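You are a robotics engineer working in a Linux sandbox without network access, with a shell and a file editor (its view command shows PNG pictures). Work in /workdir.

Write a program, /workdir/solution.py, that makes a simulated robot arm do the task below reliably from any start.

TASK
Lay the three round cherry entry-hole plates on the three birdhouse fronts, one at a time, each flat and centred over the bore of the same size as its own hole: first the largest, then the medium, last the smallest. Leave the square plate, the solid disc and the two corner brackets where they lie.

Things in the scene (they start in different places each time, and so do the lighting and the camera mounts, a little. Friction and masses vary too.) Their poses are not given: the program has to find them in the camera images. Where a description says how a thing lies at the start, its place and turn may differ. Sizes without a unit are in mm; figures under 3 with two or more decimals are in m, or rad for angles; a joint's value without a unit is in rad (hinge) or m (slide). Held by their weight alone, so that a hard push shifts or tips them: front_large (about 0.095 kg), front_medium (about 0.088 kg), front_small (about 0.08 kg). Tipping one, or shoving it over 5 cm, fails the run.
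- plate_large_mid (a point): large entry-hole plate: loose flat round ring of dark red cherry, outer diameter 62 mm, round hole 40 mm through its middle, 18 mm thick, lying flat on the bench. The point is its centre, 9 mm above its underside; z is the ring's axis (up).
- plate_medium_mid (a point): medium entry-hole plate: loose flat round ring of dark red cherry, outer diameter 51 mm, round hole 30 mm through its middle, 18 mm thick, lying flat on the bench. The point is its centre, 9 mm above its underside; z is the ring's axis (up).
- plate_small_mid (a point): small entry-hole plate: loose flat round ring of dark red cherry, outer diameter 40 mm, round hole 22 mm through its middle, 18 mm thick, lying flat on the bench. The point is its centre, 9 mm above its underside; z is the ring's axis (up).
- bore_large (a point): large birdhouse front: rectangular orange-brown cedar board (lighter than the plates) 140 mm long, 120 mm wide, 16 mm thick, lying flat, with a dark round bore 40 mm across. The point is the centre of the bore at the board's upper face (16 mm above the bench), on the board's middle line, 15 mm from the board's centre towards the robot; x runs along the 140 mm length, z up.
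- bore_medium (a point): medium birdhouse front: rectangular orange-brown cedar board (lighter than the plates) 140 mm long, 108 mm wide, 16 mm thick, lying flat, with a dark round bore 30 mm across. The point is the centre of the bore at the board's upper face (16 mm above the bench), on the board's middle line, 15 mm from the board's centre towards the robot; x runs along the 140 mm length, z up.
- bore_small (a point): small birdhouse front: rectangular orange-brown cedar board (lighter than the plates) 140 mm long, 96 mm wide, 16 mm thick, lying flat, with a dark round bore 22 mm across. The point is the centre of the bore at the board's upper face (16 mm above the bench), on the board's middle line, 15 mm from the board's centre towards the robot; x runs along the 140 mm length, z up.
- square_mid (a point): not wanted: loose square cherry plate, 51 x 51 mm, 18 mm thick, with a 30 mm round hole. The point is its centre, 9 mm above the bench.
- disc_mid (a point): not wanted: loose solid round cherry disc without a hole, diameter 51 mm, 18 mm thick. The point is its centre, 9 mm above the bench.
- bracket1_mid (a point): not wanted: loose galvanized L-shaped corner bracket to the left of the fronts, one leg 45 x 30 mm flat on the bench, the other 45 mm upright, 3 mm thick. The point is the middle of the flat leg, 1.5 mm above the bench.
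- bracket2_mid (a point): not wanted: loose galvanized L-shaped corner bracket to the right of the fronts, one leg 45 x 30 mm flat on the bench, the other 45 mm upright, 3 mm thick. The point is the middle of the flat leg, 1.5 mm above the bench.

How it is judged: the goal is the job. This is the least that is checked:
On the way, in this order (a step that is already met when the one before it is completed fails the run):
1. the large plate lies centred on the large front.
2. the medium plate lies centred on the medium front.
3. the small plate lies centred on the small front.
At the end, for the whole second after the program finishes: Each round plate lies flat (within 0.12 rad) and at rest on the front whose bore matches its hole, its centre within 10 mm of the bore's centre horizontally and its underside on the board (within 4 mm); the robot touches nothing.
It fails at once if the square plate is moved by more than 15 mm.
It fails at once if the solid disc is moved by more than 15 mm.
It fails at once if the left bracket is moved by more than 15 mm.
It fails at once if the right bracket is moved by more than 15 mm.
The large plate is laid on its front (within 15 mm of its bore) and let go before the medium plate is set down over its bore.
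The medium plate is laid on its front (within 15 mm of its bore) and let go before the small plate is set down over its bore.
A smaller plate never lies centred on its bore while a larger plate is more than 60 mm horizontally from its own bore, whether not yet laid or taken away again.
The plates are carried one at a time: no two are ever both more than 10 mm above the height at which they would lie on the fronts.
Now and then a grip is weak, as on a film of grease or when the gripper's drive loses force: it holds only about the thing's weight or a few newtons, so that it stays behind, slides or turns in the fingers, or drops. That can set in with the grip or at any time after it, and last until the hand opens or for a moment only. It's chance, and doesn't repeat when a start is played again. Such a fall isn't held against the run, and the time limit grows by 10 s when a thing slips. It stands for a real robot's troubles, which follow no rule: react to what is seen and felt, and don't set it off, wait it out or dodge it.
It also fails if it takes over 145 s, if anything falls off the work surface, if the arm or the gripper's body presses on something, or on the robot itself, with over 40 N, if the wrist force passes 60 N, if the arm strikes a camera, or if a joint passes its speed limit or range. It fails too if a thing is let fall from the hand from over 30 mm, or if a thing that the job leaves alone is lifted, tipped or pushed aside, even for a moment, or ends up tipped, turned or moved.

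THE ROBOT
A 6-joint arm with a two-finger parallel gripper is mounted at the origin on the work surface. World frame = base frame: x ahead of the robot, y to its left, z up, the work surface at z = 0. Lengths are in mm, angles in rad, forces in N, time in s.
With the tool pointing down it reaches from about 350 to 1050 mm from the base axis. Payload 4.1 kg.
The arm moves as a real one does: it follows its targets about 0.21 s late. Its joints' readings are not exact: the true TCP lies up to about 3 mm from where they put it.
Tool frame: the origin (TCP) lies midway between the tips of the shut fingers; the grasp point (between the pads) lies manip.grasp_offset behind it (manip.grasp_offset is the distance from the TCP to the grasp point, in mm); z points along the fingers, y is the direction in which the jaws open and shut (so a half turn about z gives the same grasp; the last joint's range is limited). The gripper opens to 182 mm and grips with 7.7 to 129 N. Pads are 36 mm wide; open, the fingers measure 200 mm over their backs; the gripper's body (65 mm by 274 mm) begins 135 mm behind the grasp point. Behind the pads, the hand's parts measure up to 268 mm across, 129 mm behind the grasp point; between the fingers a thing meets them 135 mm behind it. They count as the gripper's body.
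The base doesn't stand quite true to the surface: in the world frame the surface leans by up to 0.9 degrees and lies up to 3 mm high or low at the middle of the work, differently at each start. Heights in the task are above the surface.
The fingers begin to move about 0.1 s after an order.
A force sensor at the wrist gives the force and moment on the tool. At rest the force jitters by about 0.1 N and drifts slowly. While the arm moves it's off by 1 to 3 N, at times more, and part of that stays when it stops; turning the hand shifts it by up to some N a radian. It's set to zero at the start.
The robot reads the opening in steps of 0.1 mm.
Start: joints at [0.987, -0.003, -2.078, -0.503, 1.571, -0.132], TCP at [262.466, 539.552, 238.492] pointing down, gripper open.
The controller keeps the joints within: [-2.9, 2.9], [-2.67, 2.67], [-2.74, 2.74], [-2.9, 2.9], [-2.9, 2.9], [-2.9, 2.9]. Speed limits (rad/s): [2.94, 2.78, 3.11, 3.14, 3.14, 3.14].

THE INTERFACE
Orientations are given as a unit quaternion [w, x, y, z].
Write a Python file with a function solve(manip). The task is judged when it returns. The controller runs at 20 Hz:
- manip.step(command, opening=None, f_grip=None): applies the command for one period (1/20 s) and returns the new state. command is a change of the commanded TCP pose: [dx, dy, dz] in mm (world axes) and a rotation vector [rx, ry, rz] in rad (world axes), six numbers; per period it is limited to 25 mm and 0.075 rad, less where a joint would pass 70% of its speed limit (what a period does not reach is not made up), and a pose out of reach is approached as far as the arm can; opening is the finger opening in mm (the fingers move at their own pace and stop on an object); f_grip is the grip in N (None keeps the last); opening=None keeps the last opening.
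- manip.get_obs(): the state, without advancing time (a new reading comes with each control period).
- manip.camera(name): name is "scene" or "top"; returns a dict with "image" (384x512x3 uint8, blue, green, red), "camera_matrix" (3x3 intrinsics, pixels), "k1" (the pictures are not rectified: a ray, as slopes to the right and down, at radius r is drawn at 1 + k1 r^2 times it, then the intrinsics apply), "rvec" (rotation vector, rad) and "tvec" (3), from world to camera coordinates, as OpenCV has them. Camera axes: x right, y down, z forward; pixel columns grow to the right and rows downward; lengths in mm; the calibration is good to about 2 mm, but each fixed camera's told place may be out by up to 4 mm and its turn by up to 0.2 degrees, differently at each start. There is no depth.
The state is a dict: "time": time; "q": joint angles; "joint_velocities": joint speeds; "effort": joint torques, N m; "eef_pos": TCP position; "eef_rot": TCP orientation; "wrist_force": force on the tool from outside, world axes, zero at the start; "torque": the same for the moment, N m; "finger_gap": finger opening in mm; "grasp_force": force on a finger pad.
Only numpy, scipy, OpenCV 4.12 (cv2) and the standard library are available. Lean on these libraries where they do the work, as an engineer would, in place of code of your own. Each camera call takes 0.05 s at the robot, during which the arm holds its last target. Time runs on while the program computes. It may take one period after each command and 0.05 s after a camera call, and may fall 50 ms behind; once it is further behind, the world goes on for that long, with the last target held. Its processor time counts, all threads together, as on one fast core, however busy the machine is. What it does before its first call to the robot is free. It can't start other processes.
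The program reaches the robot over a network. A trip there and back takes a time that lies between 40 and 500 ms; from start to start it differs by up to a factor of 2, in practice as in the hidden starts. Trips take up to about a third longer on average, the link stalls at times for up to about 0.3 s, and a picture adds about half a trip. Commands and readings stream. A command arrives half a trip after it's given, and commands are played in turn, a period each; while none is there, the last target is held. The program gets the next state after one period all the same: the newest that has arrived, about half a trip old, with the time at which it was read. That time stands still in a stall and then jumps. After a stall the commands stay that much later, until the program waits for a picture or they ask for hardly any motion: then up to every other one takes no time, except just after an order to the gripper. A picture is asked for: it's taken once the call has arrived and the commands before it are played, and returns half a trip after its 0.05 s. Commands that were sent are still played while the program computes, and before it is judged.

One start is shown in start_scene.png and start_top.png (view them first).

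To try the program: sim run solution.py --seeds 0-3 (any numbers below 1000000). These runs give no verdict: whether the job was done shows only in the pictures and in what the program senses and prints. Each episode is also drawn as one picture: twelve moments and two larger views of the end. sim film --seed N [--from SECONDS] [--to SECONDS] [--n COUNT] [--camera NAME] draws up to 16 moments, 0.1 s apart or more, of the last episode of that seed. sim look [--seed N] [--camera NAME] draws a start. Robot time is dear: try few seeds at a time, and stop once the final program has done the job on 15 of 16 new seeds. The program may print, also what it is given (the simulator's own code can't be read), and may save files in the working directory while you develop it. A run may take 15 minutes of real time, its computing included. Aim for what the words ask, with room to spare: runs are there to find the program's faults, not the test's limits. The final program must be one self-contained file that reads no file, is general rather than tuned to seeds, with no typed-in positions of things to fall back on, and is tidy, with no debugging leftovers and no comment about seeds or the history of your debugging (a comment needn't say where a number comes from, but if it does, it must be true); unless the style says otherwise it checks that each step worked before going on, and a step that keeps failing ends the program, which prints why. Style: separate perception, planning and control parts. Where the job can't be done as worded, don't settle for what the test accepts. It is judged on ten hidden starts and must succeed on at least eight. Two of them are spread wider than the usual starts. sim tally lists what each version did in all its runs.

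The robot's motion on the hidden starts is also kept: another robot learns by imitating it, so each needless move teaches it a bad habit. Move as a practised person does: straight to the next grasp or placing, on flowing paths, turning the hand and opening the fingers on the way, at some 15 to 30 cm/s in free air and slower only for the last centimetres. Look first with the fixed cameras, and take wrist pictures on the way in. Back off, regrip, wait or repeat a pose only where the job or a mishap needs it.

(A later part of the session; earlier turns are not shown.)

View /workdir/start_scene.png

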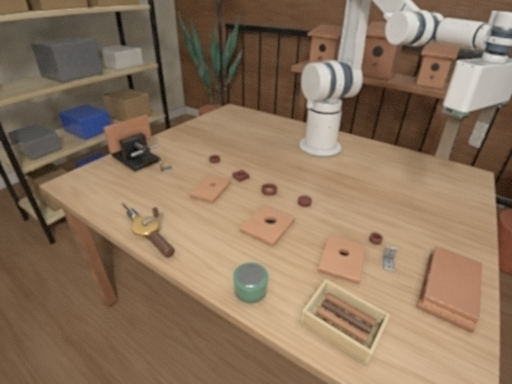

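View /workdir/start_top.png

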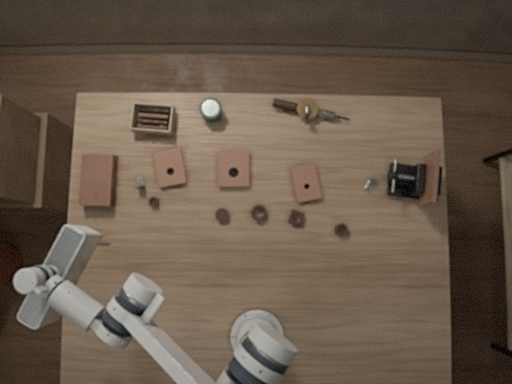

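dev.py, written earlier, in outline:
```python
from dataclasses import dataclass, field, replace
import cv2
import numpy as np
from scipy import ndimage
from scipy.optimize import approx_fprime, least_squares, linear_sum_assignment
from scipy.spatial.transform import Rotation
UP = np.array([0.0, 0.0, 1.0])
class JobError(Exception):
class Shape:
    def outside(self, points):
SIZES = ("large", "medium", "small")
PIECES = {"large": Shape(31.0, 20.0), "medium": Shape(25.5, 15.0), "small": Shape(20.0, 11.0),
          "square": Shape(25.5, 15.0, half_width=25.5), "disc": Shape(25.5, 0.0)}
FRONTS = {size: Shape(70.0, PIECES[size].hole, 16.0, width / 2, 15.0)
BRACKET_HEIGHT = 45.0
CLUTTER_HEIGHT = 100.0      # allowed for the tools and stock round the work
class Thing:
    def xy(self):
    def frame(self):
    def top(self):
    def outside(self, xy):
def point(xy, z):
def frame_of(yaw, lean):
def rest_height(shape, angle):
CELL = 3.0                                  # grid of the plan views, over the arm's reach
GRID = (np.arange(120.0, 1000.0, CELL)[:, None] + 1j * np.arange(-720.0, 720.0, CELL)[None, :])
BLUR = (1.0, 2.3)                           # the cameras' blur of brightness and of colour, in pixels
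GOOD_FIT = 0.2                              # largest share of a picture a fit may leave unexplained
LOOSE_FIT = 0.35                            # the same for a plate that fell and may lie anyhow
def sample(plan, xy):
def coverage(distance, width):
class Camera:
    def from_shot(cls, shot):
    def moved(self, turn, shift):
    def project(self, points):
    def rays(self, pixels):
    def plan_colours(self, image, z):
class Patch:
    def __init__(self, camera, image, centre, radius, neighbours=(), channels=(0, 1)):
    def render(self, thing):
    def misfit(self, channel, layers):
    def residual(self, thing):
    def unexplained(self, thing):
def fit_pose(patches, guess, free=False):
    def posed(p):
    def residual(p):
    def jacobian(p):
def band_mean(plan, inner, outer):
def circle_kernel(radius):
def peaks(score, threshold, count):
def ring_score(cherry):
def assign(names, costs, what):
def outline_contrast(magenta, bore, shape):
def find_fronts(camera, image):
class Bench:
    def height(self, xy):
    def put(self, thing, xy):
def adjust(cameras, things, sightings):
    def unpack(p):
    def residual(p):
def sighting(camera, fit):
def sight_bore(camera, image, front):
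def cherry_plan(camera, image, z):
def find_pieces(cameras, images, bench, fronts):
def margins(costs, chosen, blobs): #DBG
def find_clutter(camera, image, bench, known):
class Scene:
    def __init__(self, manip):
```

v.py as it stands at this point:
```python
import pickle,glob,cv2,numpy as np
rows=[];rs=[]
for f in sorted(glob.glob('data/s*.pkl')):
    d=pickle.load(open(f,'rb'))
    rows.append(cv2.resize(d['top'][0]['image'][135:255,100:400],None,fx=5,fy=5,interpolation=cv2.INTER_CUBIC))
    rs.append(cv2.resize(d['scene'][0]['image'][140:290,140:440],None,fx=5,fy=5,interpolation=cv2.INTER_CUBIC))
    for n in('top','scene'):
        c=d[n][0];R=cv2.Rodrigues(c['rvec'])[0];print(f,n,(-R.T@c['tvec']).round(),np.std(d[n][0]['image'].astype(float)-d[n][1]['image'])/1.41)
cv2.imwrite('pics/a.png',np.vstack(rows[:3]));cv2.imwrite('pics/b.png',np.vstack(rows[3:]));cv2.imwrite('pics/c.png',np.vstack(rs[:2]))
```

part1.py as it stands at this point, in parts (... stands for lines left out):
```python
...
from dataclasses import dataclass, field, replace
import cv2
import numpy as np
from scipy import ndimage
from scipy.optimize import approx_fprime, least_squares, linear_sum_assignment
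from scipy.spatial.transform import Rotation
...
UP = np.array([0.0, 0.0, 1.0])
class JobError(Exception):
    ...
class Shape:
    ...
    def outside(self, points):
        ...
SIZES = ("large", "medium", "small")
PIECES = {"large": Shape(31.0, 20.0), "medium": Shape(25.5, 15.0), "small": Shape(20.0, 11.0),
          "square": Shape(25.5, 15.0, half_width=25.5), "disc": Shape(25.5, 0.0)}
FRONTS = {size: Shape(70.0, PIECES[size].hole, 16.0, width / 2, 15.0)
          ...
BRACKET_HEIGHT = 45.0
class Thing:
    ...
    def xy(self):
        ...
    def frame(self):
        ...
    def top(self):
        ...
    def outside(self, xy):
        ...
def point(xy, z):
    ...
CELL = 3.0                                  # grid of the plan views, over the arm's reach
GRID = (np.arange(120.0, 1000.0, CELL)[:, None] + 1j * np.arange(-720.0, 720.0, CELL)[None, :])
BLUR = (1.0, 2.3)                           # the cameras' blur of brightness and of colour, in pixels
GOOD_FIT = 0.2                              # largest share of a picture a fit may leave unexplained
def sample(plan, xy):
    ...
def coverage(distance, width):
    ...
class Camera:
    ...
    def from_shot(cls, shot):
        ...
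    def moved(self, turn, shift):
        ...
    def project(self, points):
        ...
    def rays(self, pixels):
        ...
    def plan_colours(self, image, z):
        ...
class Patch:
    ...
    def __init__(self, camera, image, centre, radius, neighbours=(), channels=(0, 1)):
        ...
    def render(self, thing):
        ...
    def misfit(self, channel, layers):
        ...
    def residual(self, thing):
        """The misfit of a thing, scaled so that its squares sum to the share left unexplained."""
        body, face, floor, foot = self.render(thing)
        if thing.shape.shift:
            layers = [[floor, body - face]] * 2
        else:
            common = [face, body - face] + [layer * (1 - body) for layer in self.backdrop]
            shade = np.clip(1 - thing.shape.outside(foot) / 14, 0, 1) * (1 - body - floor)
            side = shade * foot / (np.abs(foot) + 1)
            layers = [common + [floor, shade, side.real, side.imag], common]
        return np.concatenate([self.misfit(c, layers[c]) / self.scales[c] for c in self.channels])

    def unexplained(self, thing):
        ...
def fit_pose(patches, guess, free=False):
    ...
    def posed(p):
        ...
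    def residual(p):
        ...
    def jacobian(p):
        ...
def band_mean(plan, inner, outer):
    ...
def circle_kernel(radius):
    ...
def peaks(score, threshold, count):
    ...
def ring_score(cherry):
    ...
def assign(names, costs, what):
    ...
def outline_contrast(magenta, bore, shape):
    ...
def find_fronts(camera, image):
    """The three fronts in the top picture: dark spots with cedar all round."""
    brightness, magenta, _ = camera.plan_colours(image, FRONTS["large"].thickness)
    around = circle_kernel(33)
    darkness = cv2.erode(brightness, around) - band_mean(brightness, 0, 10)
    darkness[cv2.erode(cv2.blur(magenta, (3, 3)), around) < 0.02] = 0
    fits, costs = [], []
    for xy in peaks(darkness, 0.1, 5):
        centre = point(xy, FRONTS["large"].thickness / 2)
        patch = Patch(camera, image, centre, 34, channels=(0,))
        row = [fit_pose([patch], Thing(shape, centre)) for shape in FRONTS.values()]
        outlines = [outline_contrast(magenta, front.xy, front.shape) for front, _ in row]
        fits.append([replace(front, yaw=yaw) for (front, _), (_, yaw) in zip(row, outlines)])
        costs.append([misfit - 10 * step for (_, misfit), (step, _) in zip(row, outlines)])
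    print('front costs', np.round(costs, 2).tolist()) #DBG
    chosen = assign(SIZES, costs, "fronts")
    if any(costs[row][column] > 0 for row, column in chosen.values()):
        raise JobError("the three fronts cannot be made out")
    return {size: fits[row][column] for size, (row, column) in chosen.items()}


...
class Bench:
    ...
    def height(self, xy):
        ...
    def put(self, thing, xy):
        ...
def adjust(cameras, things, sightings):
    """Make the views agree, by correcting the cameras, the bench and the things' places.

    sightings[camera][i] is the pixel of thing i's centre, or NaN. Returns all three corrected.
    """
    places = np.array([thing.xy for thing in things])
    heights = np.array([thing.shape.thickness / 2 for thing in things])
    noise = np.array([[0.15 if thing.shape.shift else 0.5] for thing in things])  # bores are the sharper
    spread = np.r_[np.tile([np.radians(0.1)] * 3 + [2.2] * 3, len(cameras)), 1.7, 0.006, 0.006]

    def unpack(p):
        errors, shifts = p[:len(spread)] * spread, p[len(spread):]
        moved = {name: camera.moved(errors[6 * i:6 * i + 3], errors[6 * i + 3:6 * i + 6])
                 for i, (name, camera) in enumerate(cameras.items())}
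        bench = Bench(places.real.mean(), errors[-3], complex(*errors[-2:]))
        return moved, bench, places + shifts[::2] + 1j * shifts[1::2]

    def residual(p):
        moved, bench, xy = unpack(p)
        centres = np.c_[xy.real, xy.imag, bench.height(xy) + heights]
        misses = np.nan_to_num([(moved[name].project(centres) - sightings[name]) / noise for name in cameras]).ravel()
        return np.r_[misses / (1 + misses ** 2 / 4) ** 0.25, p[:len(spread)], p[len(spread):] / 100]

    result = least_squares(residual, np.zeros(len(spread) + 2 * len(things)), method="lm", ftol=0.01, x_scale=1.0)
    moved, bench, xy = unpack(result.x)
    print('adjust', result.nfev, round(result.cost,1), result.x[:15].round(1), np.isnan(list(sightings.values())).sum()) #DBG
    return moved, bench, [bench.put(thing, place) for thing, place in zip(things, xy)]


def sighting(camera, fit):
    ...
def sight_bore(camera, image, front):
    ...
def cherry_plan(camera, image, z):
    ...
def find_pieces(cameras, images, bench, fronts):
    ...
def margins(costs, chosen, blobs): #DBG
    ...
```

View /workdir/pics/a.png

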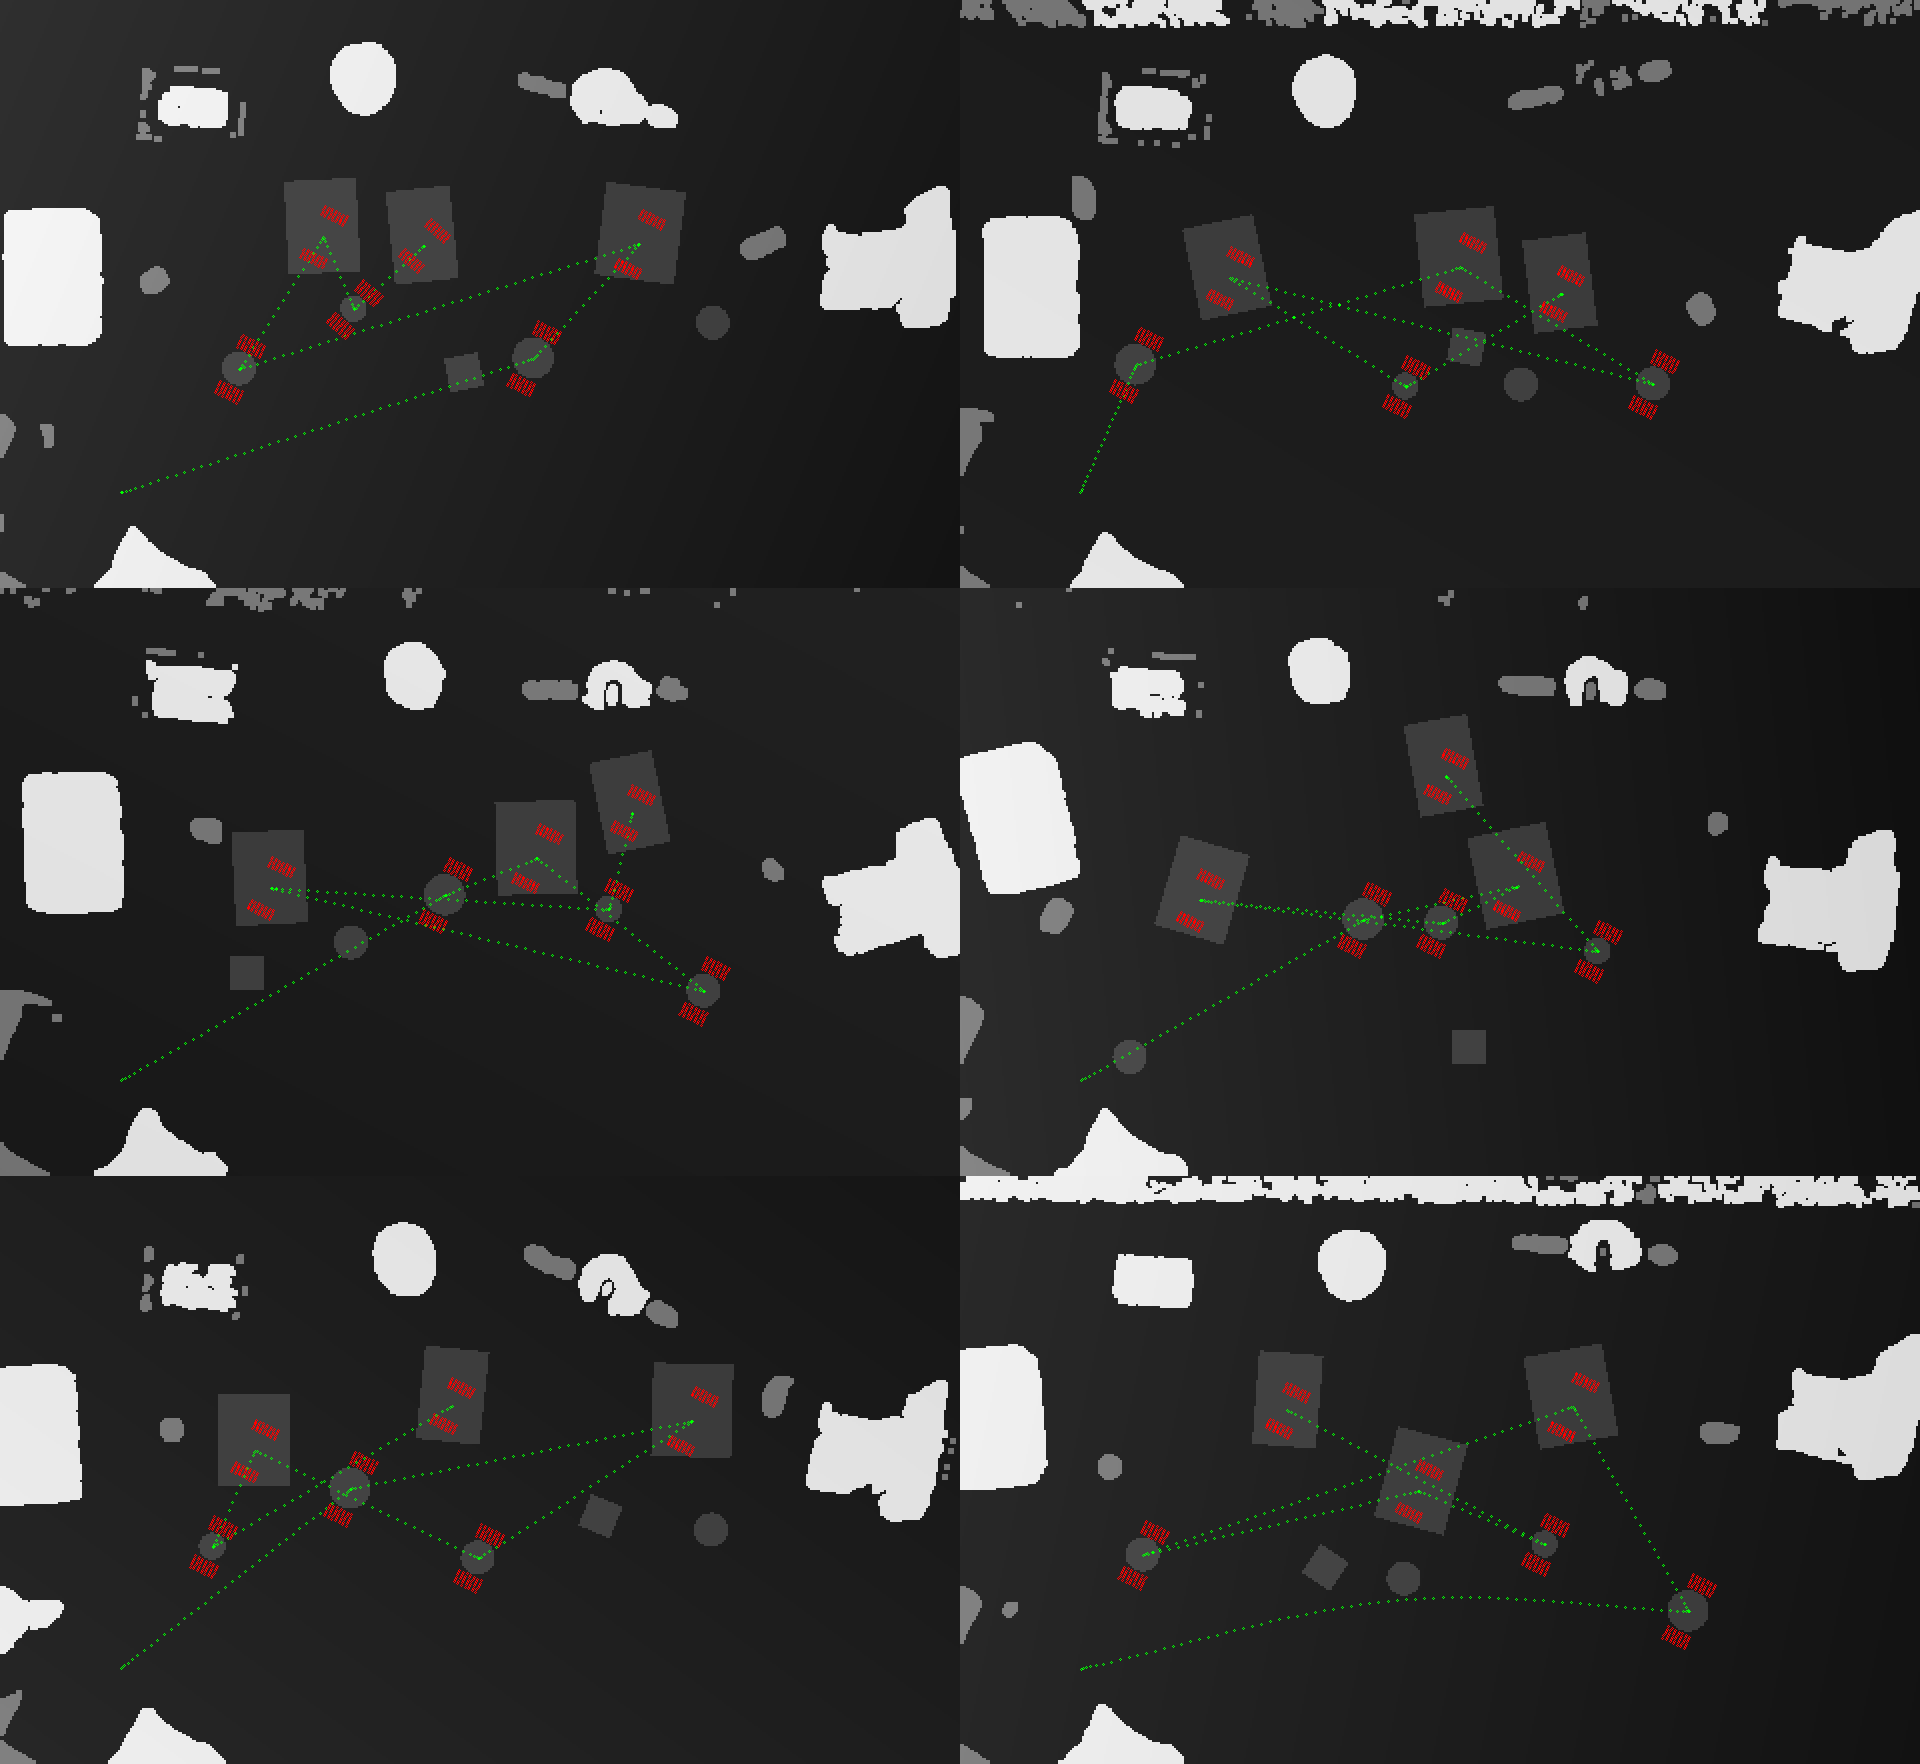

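```bash
cd /workdir; cat > t9.py <<'E'
from dev import *
import dev,pickle,glob
dev.print=lambda *a:None
class M:
    def __init__(s,d): s.d=d
    def camera(s,n): return s.d[n][0]
np.set_printoptions(linewidth=200,suppress=True)
ims=[];R={'top':[],'scene':[]}
for f in sorted(glob.glob('data/s*.pkl')):
    d=pickle.load(open(f,'rb')); S=Scene(M(d)); row=[]
    for fr in S.fronts.values():
        for n,c in S.cameras.items():
            im=d[n][0]['image']; u=c.project(point(fr.xy,fr.top))[0]
            row.append(cv2.resize(cv2.getRectSubPix(im,(24,24),tuple(u)),None,fx=8,fy=8,interpolation=cv2.INTER_CUBIC))
            p=Patch(c,im,point(fr.xy,fr.top),fr.shape.hole+16,channels=(0,)); r=[]
            for t in (1,4,7,10,13,16):
                g=replace(fr,shape=replace(fr.shape,thickness=t),centre=point(fr.xy,fr.top-t/2)); a,m=fit_pose([p],g);a,m=fit_pose([p],a); r.append((m,(a.xy-fr.xy).real))
            R[n].append(r)
    ims.append(np.hstack(row))
for n in R: print(n,np.log(np.array(R[n])[...,0]).mean(0).round(2),np.array(R[n])[...,1].mean(0).round(1),np.array(R[n])[...,1].std(0).round(1))
print(np.array(R['scene'])[...,0].round(3))
cv2.imwrite('pics/a.png',np.vstack(ims))
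out=[]
for z in (0,60,100,130,160):
    r=[]
    for n,c in S.cameras.items():
        g=GRID[80:230,:110]; P=np.stack([g.real,g.imag,np.full(g.shape,z)],-1); u=c.project(P).reshape(*g.shape,2).astype(np.float32)
        r.append(cv2.resize(cv2.remap(d[n][0]['image'],u[...,0],u[...,1],1)[::-1,::-1],None,fx=3,fy=3))
    out.append(np.vstack(r))
cv2.imwrite('pics/b.png',np.hstack(out))
E
OMP_NUM_THREADS=1 python3 t9.py
```

View /workdir/pics/a.png

View /workdir/pics/b.png

```text
top [-2.84 -3.28 -3.38 -3.43 -3.46 -3.48] [-1.3 -0.5 -0.3 -0.1  0.   0.1] [0.6 0.4 0.4 0.3 0.3 0.3]
scene [-3.5  -3.68 -3.8  -3.67 -3.4  -3.21] [-1.2 -1.5 -1.8 -1.9 -1.2 -0.6] [1.6 1.5 1.7 1.8 1.8 1.3]
[[0.048 0.045 0.038 0.04  0.043 0.057]
 [0.022 0.019 0.02  0.025 0.031 0.039]
 [0.022 0.016 0.013 0.018 0.039 0.036]
 [0.022 0.014 0.013 0.017 0.03  0.047]
 [0.013 0.009 0.012 0.02  0.029 0.032]
 [0.024 0.047 0.041 0.038 0.042 0.047]
 [0.078 0.057 0.041 0.027 0.021 0.023]
 [0.046 0.036 0.03  0.026 0.03  0.043]
 [0.021 0.021 0.024 0.028 0.028 0.029]
 [0.06  0.046 0.038 0.033 0.038 0.051]
 [0.049 0.043 0.038 0.039 0.049 0.068]
 [0.029 0.025 0.022 0.024 0.039 0.042]
 [0.018 0.012 0.009 0.017 0.043 0.04 ]
 [0.025 0.032 0.027 0.018 0.012 0.01 ]
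 [0.013 0.009 0.01  0.032 0.028 0.026]
 [0.055 0.044 0.037 0.037 0.043 0.063]
 [0.033 0.024 0.018 0.018 0.025 0.074]
 [0.036 0.024 0.02  0.023 0.071 0.065]]
```

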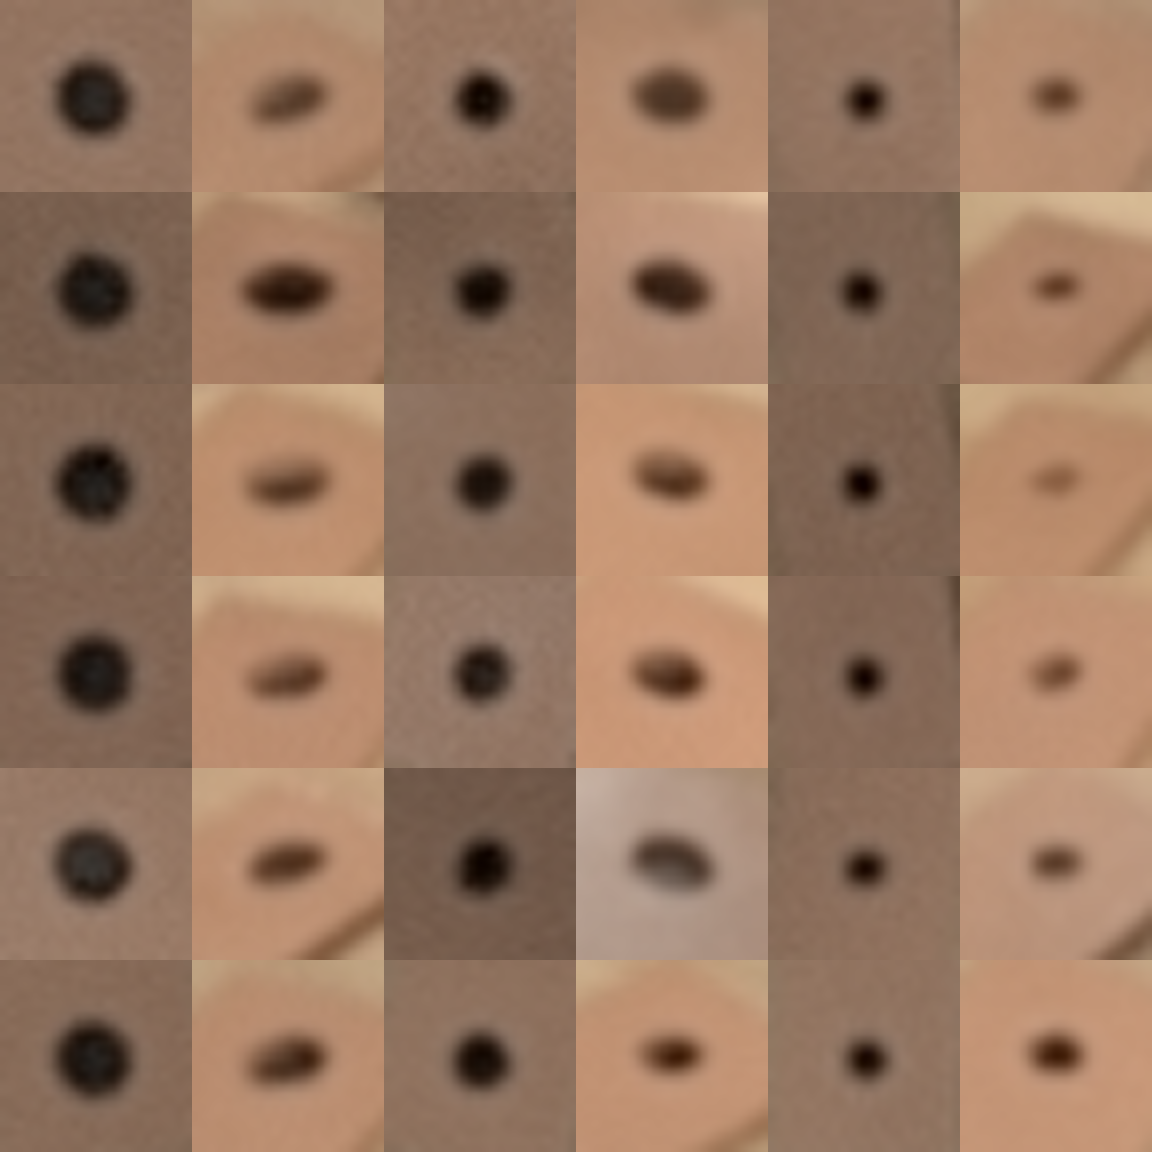

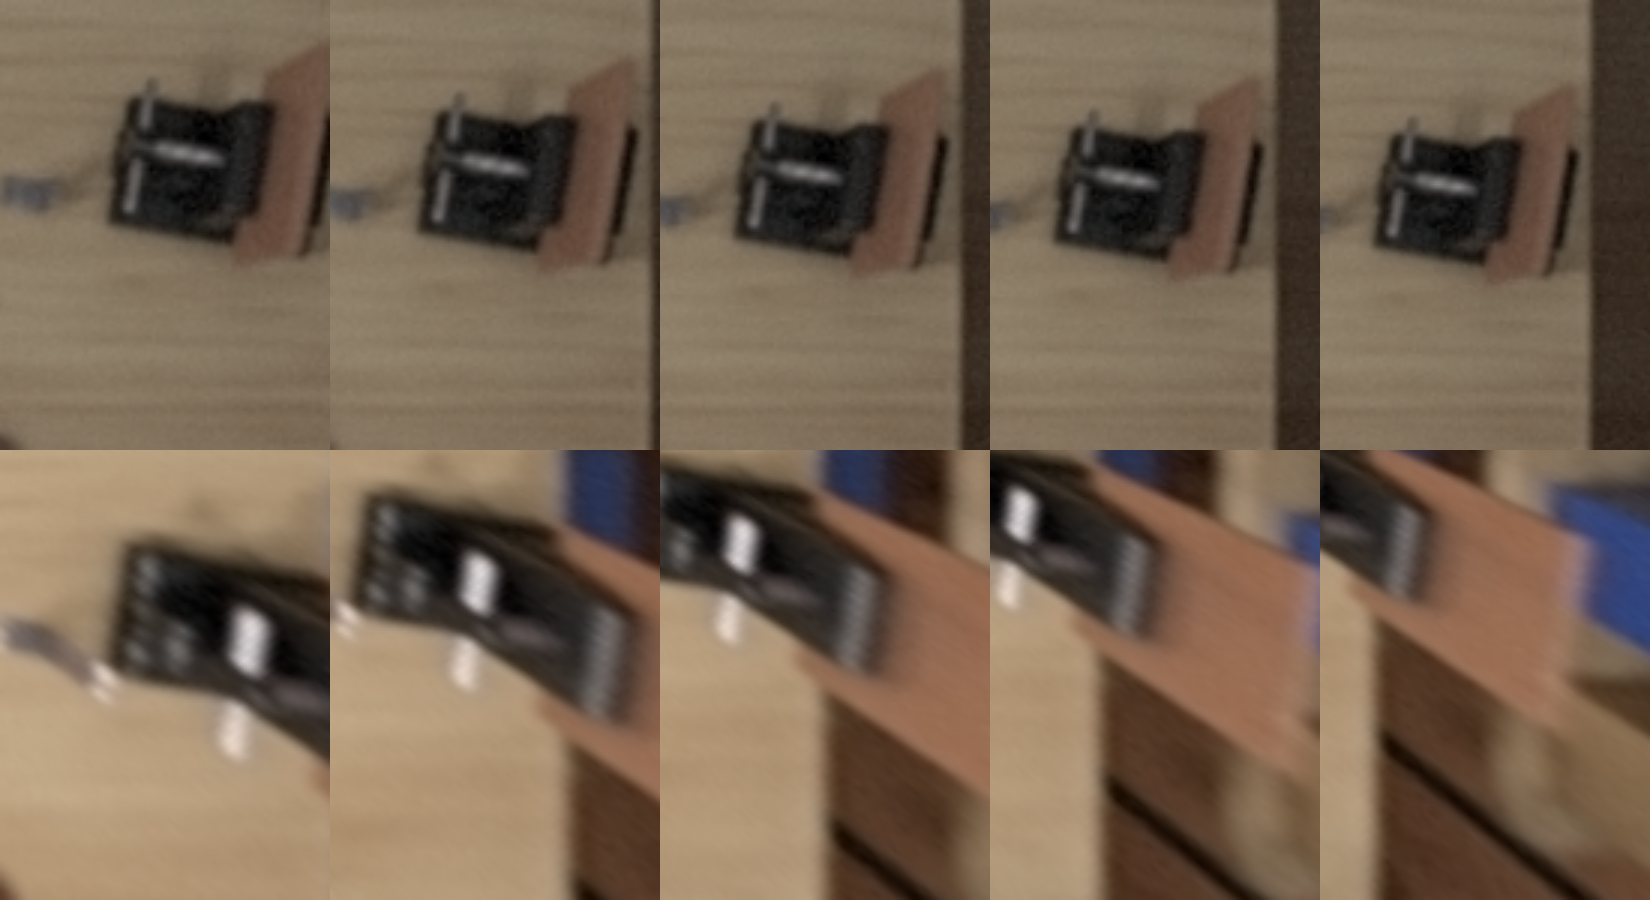

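```bash
cd /workdir; python3 - <<'E'
for f in ('part1.py','dev.py'):
    s=open(f).read()
    s=s.replace('''        if thing.shape.shift:
            layers = [[floor, body - face]] * 2
        else:
            common = [face, body - face] + [layer * (1 - body) for layer in self.backdrop]
''','''        common = [face, body - face] + [layer * (1 - body) for layer in self.backdrop]
        if thing.shape.shift:
            layers = [[floor, body - face], common + [floor]]
        else:
''')
    open(f,'w').write(s)
E
cat > t10.py <<'E'
from dev import *
import dev,pickle,glob,time
dev.print=lambda *a:None
class M:
    def __init__(s,d): s.d=d
    def camera(s,n): return s.d[n][0]
np.set_printoptions(linewidth=200,suppress=True)
for f in sorted(glob.glob('data/s*.pkl')):
    d=pickle.load(open(f,'rb')); S=Scene(M(d)); told={n:Camera.from_shot(d[n][0]) for n in S.cameras}; s={}
    things=list(S.fronts.values())+list(S.pieces.values())
    for n,c in S.cameras.items():
        t=time.time();F=[fit_pose([Patch(c,d[n][0]['image'],fr.centre+point(15*np.exp(1j*fr.yaw),0),100,[o for o in things if o is not fr],channels=(1,))],fr) for fr in S.fronts.values()]
        print(n,np.round([a.xy-b.xy for (a,_),b in zip(F,S.fronts.values())],1),np.round([m for _,m in F],3),round(time.time()-t,2))
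        s[n]=[sighting(c,x) for x in F]+[sighting(c,fit_pose([Patch(c,d[n][0]['image'],x.centre,44,[o for o in things if o is not x])],x)) for x in S.pieces.values()]
    dev.print=print; c,b,t=adjust(told,things,s); dev.print=lambda *a:None
    print('   ',round(S.bench.level,1),np.round(S.bench.slope*1000,1),'->',round(b.level,1),np.round(b.slope*1000,1))
E
OMP_NUM_THREADS=1 python3 t10.py
```

```text
top [ 0.8-0.6j -0.7-0.3j -1.6-3.9j] [0.067 0.058 0.073] 0.04
scene [ 0.3+3.3j -2.7-0.7j -1.3-1.8j] [0.076 0.049 0.044] 0.07
adjust 7 11.9 [ 0.5 -2.1  0.  -1.6 -0.4 -1.1  0.3  0.8 -0.3  1.6  0.4  0.1  0.8  0.4  1.6] 0
    1.6 (3.2+7.8j) -> 1.4 (2.4+9.7j)
top [-0.1-0.3j -0.7-0.3j -2. +1.2j] [0.043 0.036 0.036] 0.04
scene [ 0.9+0.6j -3. -1.1j  1.2+3.4j] [0.055 0.03  0.033] 0.07
adjust 7 5.9 [ 1.1  0.2  0.1  0.3 -0.8 -0.6  0.3 -0.8  0.6 -0.3  0.8  1.3 -0.6 -0.4  1.1] 0
    -1.0 (-1.5+0.9j) -> -0.9 (-2.7+6.7j)
top [ 0.2-0.3j -3.2-3.j  -1.1+0.2j] [0.037 0.087 0.046] 0.04
scene [4. +2.3j 0.2-0.7j 1.8+0.4j] [0.037 0.038 0.04 ] 0.08
adjust 6 4.5 [-0.5 -0.  -0.1  0.   0.5 -0.3  0.4 -0.6 -0.3 -0.  -0.5  1.  -0.6  0.1 -0.4] 0
    -0.8 (2.9-1.5j) -> -0.9 (0.9-2.1j)
top [ 0.4-2.2j -0.4+0.6j -3.8-1.2j] [0.029 0.051 0.044] 0.04
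scene [6.5+4.1j 3.6+1.2j 0.5+0.5j] [0.029 0.042 0.02 ] 0.06
adjust 7 12.4 [-0.2 -1.1 -0.  -0.8  0.3 -1.   1.1 -0.4 -0.4  0.8 -0.3  1.4 -0.3 -0.2  1.8] 0
    -0.1 (-0.9+9.1j) -> -0.6 (-1.2+10.7j)
top [ 1.1+0.6j -2.1-1.5j -1.5-1.j ] [0.037 0.051 0.034] 0.04
scene [-2. +0.3j -1.4-0.1j  0.8-0.2j] [0.076 0.05  0.035] 0.04
adjust 4 7.0 [-0.1 -0.1 -0.  -0.1  0.   0.1  0.   0.5 -0.   0.1 -0.  -0.3  0.2 -1.   0. ] 0
    0.3 (-4.4+3.2j) -> 0.4 (-5.8+0.2j)
top [-0.7+0.6j -2.7-0.8j -2.7-1.8j] [0.035 0.035 0.035] 0.05
scene [ 3.8+3.9j -0.6+1.j   0.6+0.8j] [0.03  0.024 0.025] 0.06
adjust 5 4.8 [ 0.   0.2 -0.7  0.2  0.   0.   0.4  0.1  0.7 -0.2 -0.   0.2 -0.2 -1.1  1.4] 0
    -0.0 (1.5+7.1j) -> -0.3 (-6.8+8.3j)
```

```bash
cd /workdir; python3 - <<'E'
s=open('dev.py').read()
s=s.replace('''        common = [face, body - face] + [layer * (1 - body) for layer in self.backdrop]
        if thing.shape.shift:
            layers = [[floor, body - face], common + [floor]]
        else:
''','''        if thing.shape.shift:               # of a front, only the bore is compared
            layers = [[floor, body - face]]
        else:
            common = [face, body - face] + [layer * (1 - body) for layer in self.backdrop]
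''').replace('0.15 if thing.shape.shift','0.2 if thing.shape.shift')
open('dev.py','w').write(s)
E
rm part1.py part2.py; mkdir -p logs; cat > wrap.txt <<'E'

import pickle, os, time as _t
class Rec:
    def __init__(s,m): s.m=m; s.log=[]; s.shots=[]
    def get_obs(s): return s.m.get_obs()
    def step(s,c,o=None,f=None):
        r=s.m.step(c,o,f); s.log.append((np.array(c),o,r)); return r
    def camera(s,n):
        r=s.m.camera(n); s.shots.append((n,len(s.log),r)); return r
def solve(manip):
    m=Rec(manip); o=manip.get_obs()
    try:
        J=Job(m)
        try:
            J.run(); print('DONE', round(manip.get_obs()['time'],1), J.attempts, J.arm.bias.round(1))
        except JobError as e: print('STOPPED',e)
        J.move_to(J.home); S=J.scene
        ims={n:m.camera(n)['image'] for n in S.cameras}
        for z in SIZES:
            seat=S.seat(z); P=[S.patch(n,ims[n],z,seat) for n in ims]
            print('final',z,[(complex(np.round(a.xy-seat.xy,1)),round(float(b),2)) for a,b in (fit_pose(p,seat) for p in (P[:1],P[1:],P))])
    finally:
        fn='/workdir/logs/%d_%d.pkl'%(_t.time(),os.getpid()); print(fn)
        pickle.dump(dict(obs=o,log=m.log,shots=m.shots),open(fn,'wb'))
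E
cat > mk.sh <<'E'
grep -v -e "print('front costs" -e "print('adjust" dev.py | cat - wrap.txt > run.py
E
sh mk.sh; time sim run run.py --seeds 0 | tee out.txt
```

```text
seed 0: ran (24.22 s, 0.41 s of it while the program computed)
  peaks (forces smoothed over 0.04 s; joint_speed as a share of its limit): {'wrist_N': 7.81, 'joint_speed': 0.23}
  printed:
    margins {'large': ((462-81j), 2.59, 0.09), 'medium': ((444+360j), 2.26, 0.071), 'small': ((537+189j), 1.33, 0.112), 'square': ((441+21j), 2.26, 0.084), 'disc': ((516-348j), 1.33, 0.042)}
    grip large [463.9 -80.9   9.7] [ 0.04 32.39 13.   -0.45  0.  ]
    grip medium [448.2 360.2  13.2] [ 4.0e-02  1.0e+02  1.3e+01 -4.5e-01  0.0e+00]
    glance large top (-1.1-0j) 0.131
    grip small [538.  188.4  12.1] [ 0.14 15.16 13.   -0.71  0.  ]
    glance medium scene (-0.8+0.5j) 0.103
    glance small scene (0.3+1j) 0.107
    DONE 18.8 {'large': 1, 'medium': 1, 'small': 1} [ 1.4 -0.8  0. ]
    final large [((-1.4+0.4j), 0.13), ((-0.1+2.1j), 0.17), ((-1.4+0.7j), 0.15)]
    final medium [((-2.3+0.7j), 0.15), ((-1.2+0.5j), 0.12), ((-1.7+0.6j), 0.13)]
    final small [((-0+0.5j), 0.24), ((0.2+1.2j), 0.12), ((0.1+0.7j), 0.18)]
    /workdir/logs/1799220059_5401.pkl
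seed 0 drawn, picture: /workdir/pics/film_8_0.png
1 run

real	0m42.827s
user	0m0.032s
sys	0m0.013s
```

View /workdir/pics/film_8_0.png

```bash
cd /workdir; cat > lg.py <<'E'
import pickle,sys,numpy as np
np.set_printoptions(suppress=True)
d=pickle.load(open(sys.argv[1],'rb')); p=d['obs']['eef_pos'].copy(); a,b=map(int,sys.argv[2:4]); cams={k:n for n,k,_ in d['shots']}
for i,(c,op,o) in enumerate(d['log']):
    p=p+c[:3]
    if a<=i<b and (np.linalg.norm(c[:3])<6 or op is not None and i%8==0): print(i,'%.2f'%o['time'],p.round(1),op,(o['eef_pos']-p).round(1),o['wrist_force'].round(1),round(o['finger_gap'],1),round(o['grasp_force'],1),cams.get(i,''))
E
python3 lg.py $(ls -t logs/*|head -1) 50 215; sim tally
```

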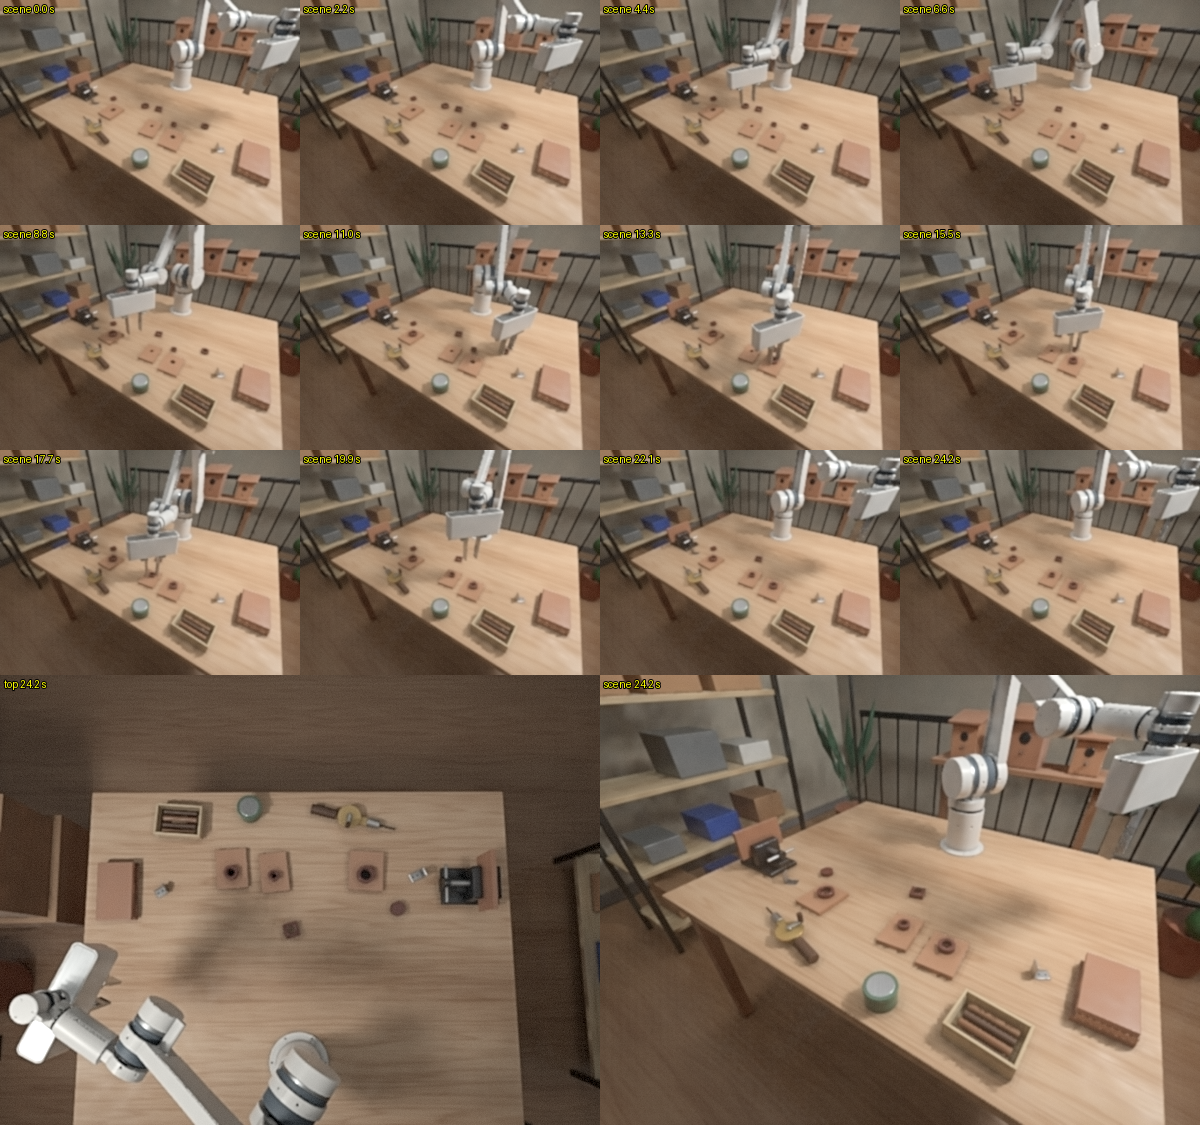

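```text
54 3.99 [463.9 -80.8  23. ] 88.0 [-35.  107.7  62.6] [0.1 1.3 1.1] 88.0 0.0 
55 4.04 [463.9 -80.9  18.9] 88.0 [-33.1  95.4  61.3] [-0.8 -0.1  0.6] 88.0 0.0 
56 4.08 [463.9 -80.9  15.8] 88.0 [-30.5  85.   60.5] [-0.1 -1.5  0. ] 88.0 0.0 
57 4.13 [463.9 -80.9  13.3] 88.0 [-26.5  72.5  58.7] [-0.2 -3.2 -0.4] 88.0 0.0 
58 4.18 [463.9 -80.9  11.4] 88.0 [-22.   60.1  56.3] [ 0.7 -2.3  0.6] 88.0 0.0 
59 4.24 [463.9 -80.9  10. ] 88.0 [-16.9  46.1  52.1] [ 0.7 -1.3  1.4] 88.0 0.0 
60 4.28 [463.9 -80.9   9.2] 88.0 [-14.3  38.6  49.2] [ 1.  -1.2  1.7] 88.0 0.0 
61 4.32 [463.9 -80.9   8.7] 88.0 [-11.6  30.1  44.7] [ 0.7 -1.1  0.5] 88.0 0.0 
62 4.39 [463.9 -80.9   8.7] None [-8.  17.8 35.2] [-0.4 -0.2 -0.2] 88.0 0.0 
63 4.44 [463.9 -80.9   8.7] None [-6.6 12.1 28.8] [ 0.4 -1.4 -0.3] 88.0 0.0 
64 4.48 [463.9 -80.9   8.7] 0.0 [-5.9  8.8 23.9] [ 0.2 -0.4 -1.2] 88.0 0.0 
65 4.53 [463.9 -80.9   8.7] None [-5.6  6.2 18.5] [ 0.7  0.3 -1.2] 88.0 0.0 
66 4.59 [463.9 -80.9   8.7] None [-5.5  4.5 13.2] [ 0.5 -0.3 -1.4] 88.0 0.0 
67 4.64 [463.9 -80.9   8.7] None [-5.4  3.7  9.7] [ 0.7 -0.1 -0.6] 88.0 0.0 
68 4.69 [463.9 -80.9   8.7] None [-4.9  3.1  7. ] [-0.7 -0.8 -0.3] 88.0 0.0 
69 4.74 [463.9 -80.9   8.7] None [-3.9  2.6  5.1] [-0.1 -0.4 -0.1] 88.0 0.0 
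70 4.76 [463.9 -80.9   8.7] None [-3.5  2.4  4.6] [-0.3 -0.4 -0.2] 88.0 0.0 
71 4.81 [463.9 -80.9   8.7] None [-2.4  1.9  3.4] [-0.1 -0.5 -0.4] 88.0 0.0 
72 4.89 [463.9 -80.9   8.7] None [-1.   1.3  2.2] [ 0.3 -0.1 -0.2] 84.0 0.0 
73 4.94 [463.9 -80.9   8.7] None [-0.5  1.   1.8] [0.4 0.1 0.2] 74.4 0.0 
74 4.99 [463.9 -80.9   8.7] None [-0.2  0.9  1.6] [ 0.5 -0.1  0.2] 62.9 0.0 
75 5.03 [463.9 -80.9   8.7] None [0.1 0.7 1.6] [-0.8  0.3  2.5] 61.7 12.0 
76 5.08 [463.9 -80.9   9.7] None [0.3 0.6 0.6] [-0.8  0.4  3.4] 61.7 12.0 
77 5.12 [463.9 -80.9  12.7] None [ 0.5  0.5 -2.4] [-1.6  0.6  4.6] 61.7 12.0 
78 5.17 [463.9 -80.9  17.7] None [ 0.6  0.4 -7.4] [-1.7  0.5  6.4] 61.7 12.0 
100 6.27 [ 635.3 -239.2   40.6] None [-93.1  89.1  28.9] [-1.6 -1.3  0.1] 61.7 12.0 
101 6.34 [ 635.8 -239.6   36. ] None [-79.7  76.4  33.4] [-1.1 -0.6  0.4] 61.7 12.0 
102 6.38 [ 635.8 -239.7   32.4] None [-73.7  70.7  37. ] [ 0.2 -0.2 -0.8] 61.7 12.0 
103 6.43 [ 635.8 -239.7   29.5] None [-62.7  60.4  39.6] [-1.6  0.1 -1. ] 61.7 12.0 
104 6.48 [ 635.8 -239.7   27.3] None [-52.8  51.3  41.5] [-1.7 -0.6 -0.3] 61.7 12.0 
105 6.54 [ 635.8 -239.7   25.6] None [-41.   40.5  42.4] [-1.3 -1.6  0.2] 61.7 12.0 
106 6.59 [ 635.8 -239.7   24.4] None [-31.1  31.4  42.1] [-0.3 -1.1 -1. ] 61.7 12.0 
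107 6.64 [ 635.8 -239.7   23.8] None [-21.9  22.9  40.4] [ 1.4 -1.3  0.6] 61.7 12.0 
108 6.69 [ 635.8 -239.7   23.5] None [-14.   15.6  37.4] [ 3.6 -1.   1.4] 61.7 12.0 
109 6.74 [ 635.8 -239.7   23.5] None [-8.4 10.  32.8] [ 1.5 -1.5  1. ] 61.7 12.0 
110 6.78 [ 635.8 -239.7   23.5] None [-6.1  7.4 29. ] [ 1.1 -1.6 -0. ] 61.7 12.0 
111 6.83 [ 635.8 -239.7   23.5] None [-4.1  4.7 22. ] [ 1.  -1.2 -0.6] 61.7 12.0 
112 6.88 [ 635.8 -239.7   23.5] 78.0 [-2.8  3.1 17.1] [ 1.  -0.5  0.5] 61.7 12.0 
113 6.93 [ 635.8 -239.7   23.5] None [-2.1  2.3 12.8] [ 0.2 -0.1 -0.1] 61.7 12.0 
114 6.99 [ 635.8 -239.7   23.5] None [-1.7  1.8  8.8] [ 0.4 -0.2 -0.5] 61.7 12.0 
115 7.04 [ 635.8 -239.7   23.5] None [-1.4  1.6  6.2] [-0.  -0.2 -0.5] 61.7 12.0 
116 7.09 [ 635.8 -239.7   23.5] None [-1.   1.4  4.3] [-0.4  0.4 -0.4] 61.7 12.0 
117 7.14 [ 635.8 -239.7   23.5] None [-0.7  1.2  3. ] [-0.1  0.3  0.1] 61.7 12.0 
118 7.18 [ 635.8 -239.7   23.5] None [-0.5  1.1  2.3] [-0.3  0.4 -0.3] 61.7 12.0 
119 7.23 [ 635.8 -239.7   23.5] None [-0.2  0.8  1.9] [ 0.1  0.5 -0.5] 61.7 12.0 
120 7.28 [ 635.8 -239.7   23.5] None [0.1 0.7 1.7] [ 0.1  0.2 -0.1] 62.6 0.0 
121 7.34 [ 635.8 -239.7   23.5] None [0.3 0.6 1.6] [ 0.3 -0.2  0. ] 71.4 0.0 
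122 7.39 [ 635.8 -239.7   24.5] None [0.4 0.5 0.5] [-0.   0.1  0.3] 75.7 0.0 
123 7.43 [ 635.8 -239.7   27.5] None [ 0.4  0.4 -2.5] [0.  0.1 0.1] 77.1 0.0 
124 7.48 [ 635.8 -239.7   32.5] None [ 0.4  0.4 -7.6] [ 0.1  0.2 -0.1] 77.6 0.0 
128 7.69 [ 630.7 -223.3   57.5] 77.0 [  5.4 -16.  -33.1] [0.2 0.3 0. ] 78.0 0.0 
136 8.09 [ 598.1 -119.2   67. ] 77.0 [  36.9 -119.5  -27.3] [-0.6  0.7 -0.9] 77.1 0.0 
144 8.47 [564.7 -12.3  67. ] 77.0 [  51.8 -162.     4.4] [-2.  -0.3 -0.8] 77.0 0.0 
152 8.87 [531.3  94.6  67. ] 77.0 [  53.3 -161.2    4.9] [-1.1 -0.  -1.6] 77.0 0.0 
160 9.29 [497.8 201.5  67. ] 77.0 [  52.8 -153.3    4.7] [ 0.5 -0.3 -0.9] 77.0 0.0 
168 9.69 [464.4 308.3  64.9] 77.0 [  54.2 -151.9    6.7] [ 0.9 -0.3  0.1] 77.0 0.0 
175 10.03 [448.2 360.1  26.9] 77.0 [  39.  -112.6   45.1] [ 0.7  2.4 -1.7] 77.0 0.0 
176 10.07 [448.2 360.2  22.8] 77.0 [  36.2 -101.3   49.6] [-0.   1.6 -0.1] 77.0 0.0 
177 10.12 [448.2 360.2  19.6] 77.0 [ 33.2 -89.9  52.9] [ 1.5 -0.2 -1.1] 77.0 0.0 
178 10.17 [448.2 360.2  17. ] 77.0 [ 29.4 -76.4  54.8] [-0.8  2.1  0.3] 77.0 0.0 
179 10.24 [448.2 360.2  15.1] 77.0 [ 22.5 -57.   53.6] [-2.3  2.2  1.7] 77.0 0.0 
180 10.29 [448.2 360.2  13.5] 77.0 [ 18.3 -44.7  51.8] [-0.6 -0.1  1.2] 77.0 0.0 
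181 10.32 [448.2 360.2  12.7] 77.0 [ 16.  -36.9  50. ] [0.6 0.8 0.6] 77.0 0.0 
182 10.39 [448.2 360.2  12.2] 77.0 [ 12.2 -23.8  43.9] [-0.2  1.9  0.3] 77.0 0.0 
183 10.44 [448.2 360.2  12.2] None [  9.7 -16.8  37.7] [-0.9  3.1  0.4] 77.0 0.0 
184 10.49 [448.2 360.2  12.2] None [  7.6 -12.   31.3] [ 0.2  0.2 -0.1] 77.0 0.0 
185 10.50 [448.2 360.2  12.2] 0.0 [  7.3 -11.4  30.2] [0.  0.7 0.9] 77.0 0.0 
186 11.10 [448.2 360.2  12.2] None [0.8 0.3 1.7] [ 0.  -0.6  1.3] 49.7 12.0 top
187 11.18 [448.2 360.2  13.2] None [0.9 0.6 0.7] [-0.4 -1.   3.9] 49.7 12.0 
188 11.23 [448.2 360.2  16.2] None [ 0.9  0.6 -2.4] [-0.6 -1.2  5.9] 49.7 12.0 
189 11.27 [448.2 360.2  21.2] None [ 1.   0.7 -7.3] [-0.9 -1.6  7.1] 49.7 12.0 
212 12.43 [647.  234.1  40.3] None [-101.9   72.9   33.5] [-1.2  0.8  0.8] 49.7 12.0 
213 12.47 [647.1 234.1  36.5] None [-94.2  68.1  37.3] [-1.4  2.3  0.5] 49.7 12.0 
214 12.52 [647.1 234.1  33.6] None [-82.5  60.7  40. ] [-0.7  2.1 -0.3] 49.7 12.0 
version 1, grab.py: 1 runs, on seeds 0; peak wrist force 0 N, highest fall 0 mm, largest shift of a thing to be left alone 0 mm
version 2, grab.py: 5 runs, on seeds 1-5; peak wrist force 0 N, highest fall 0 mm, largest shift of a thing to be left alone 0 mm
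version 3, probe.py: 1 runs, on seeds 1; peak wrist force 60 N, highest fall 0 mm, largest shift of a thing to be left alone 0 mm
version 4, run.py: 1 runs, on seeds 0; peak wrist force 8 N, highest fall 0 mm, largest shift of a thing to be left alone 0 mm
The program as it stands hasn't run.
```

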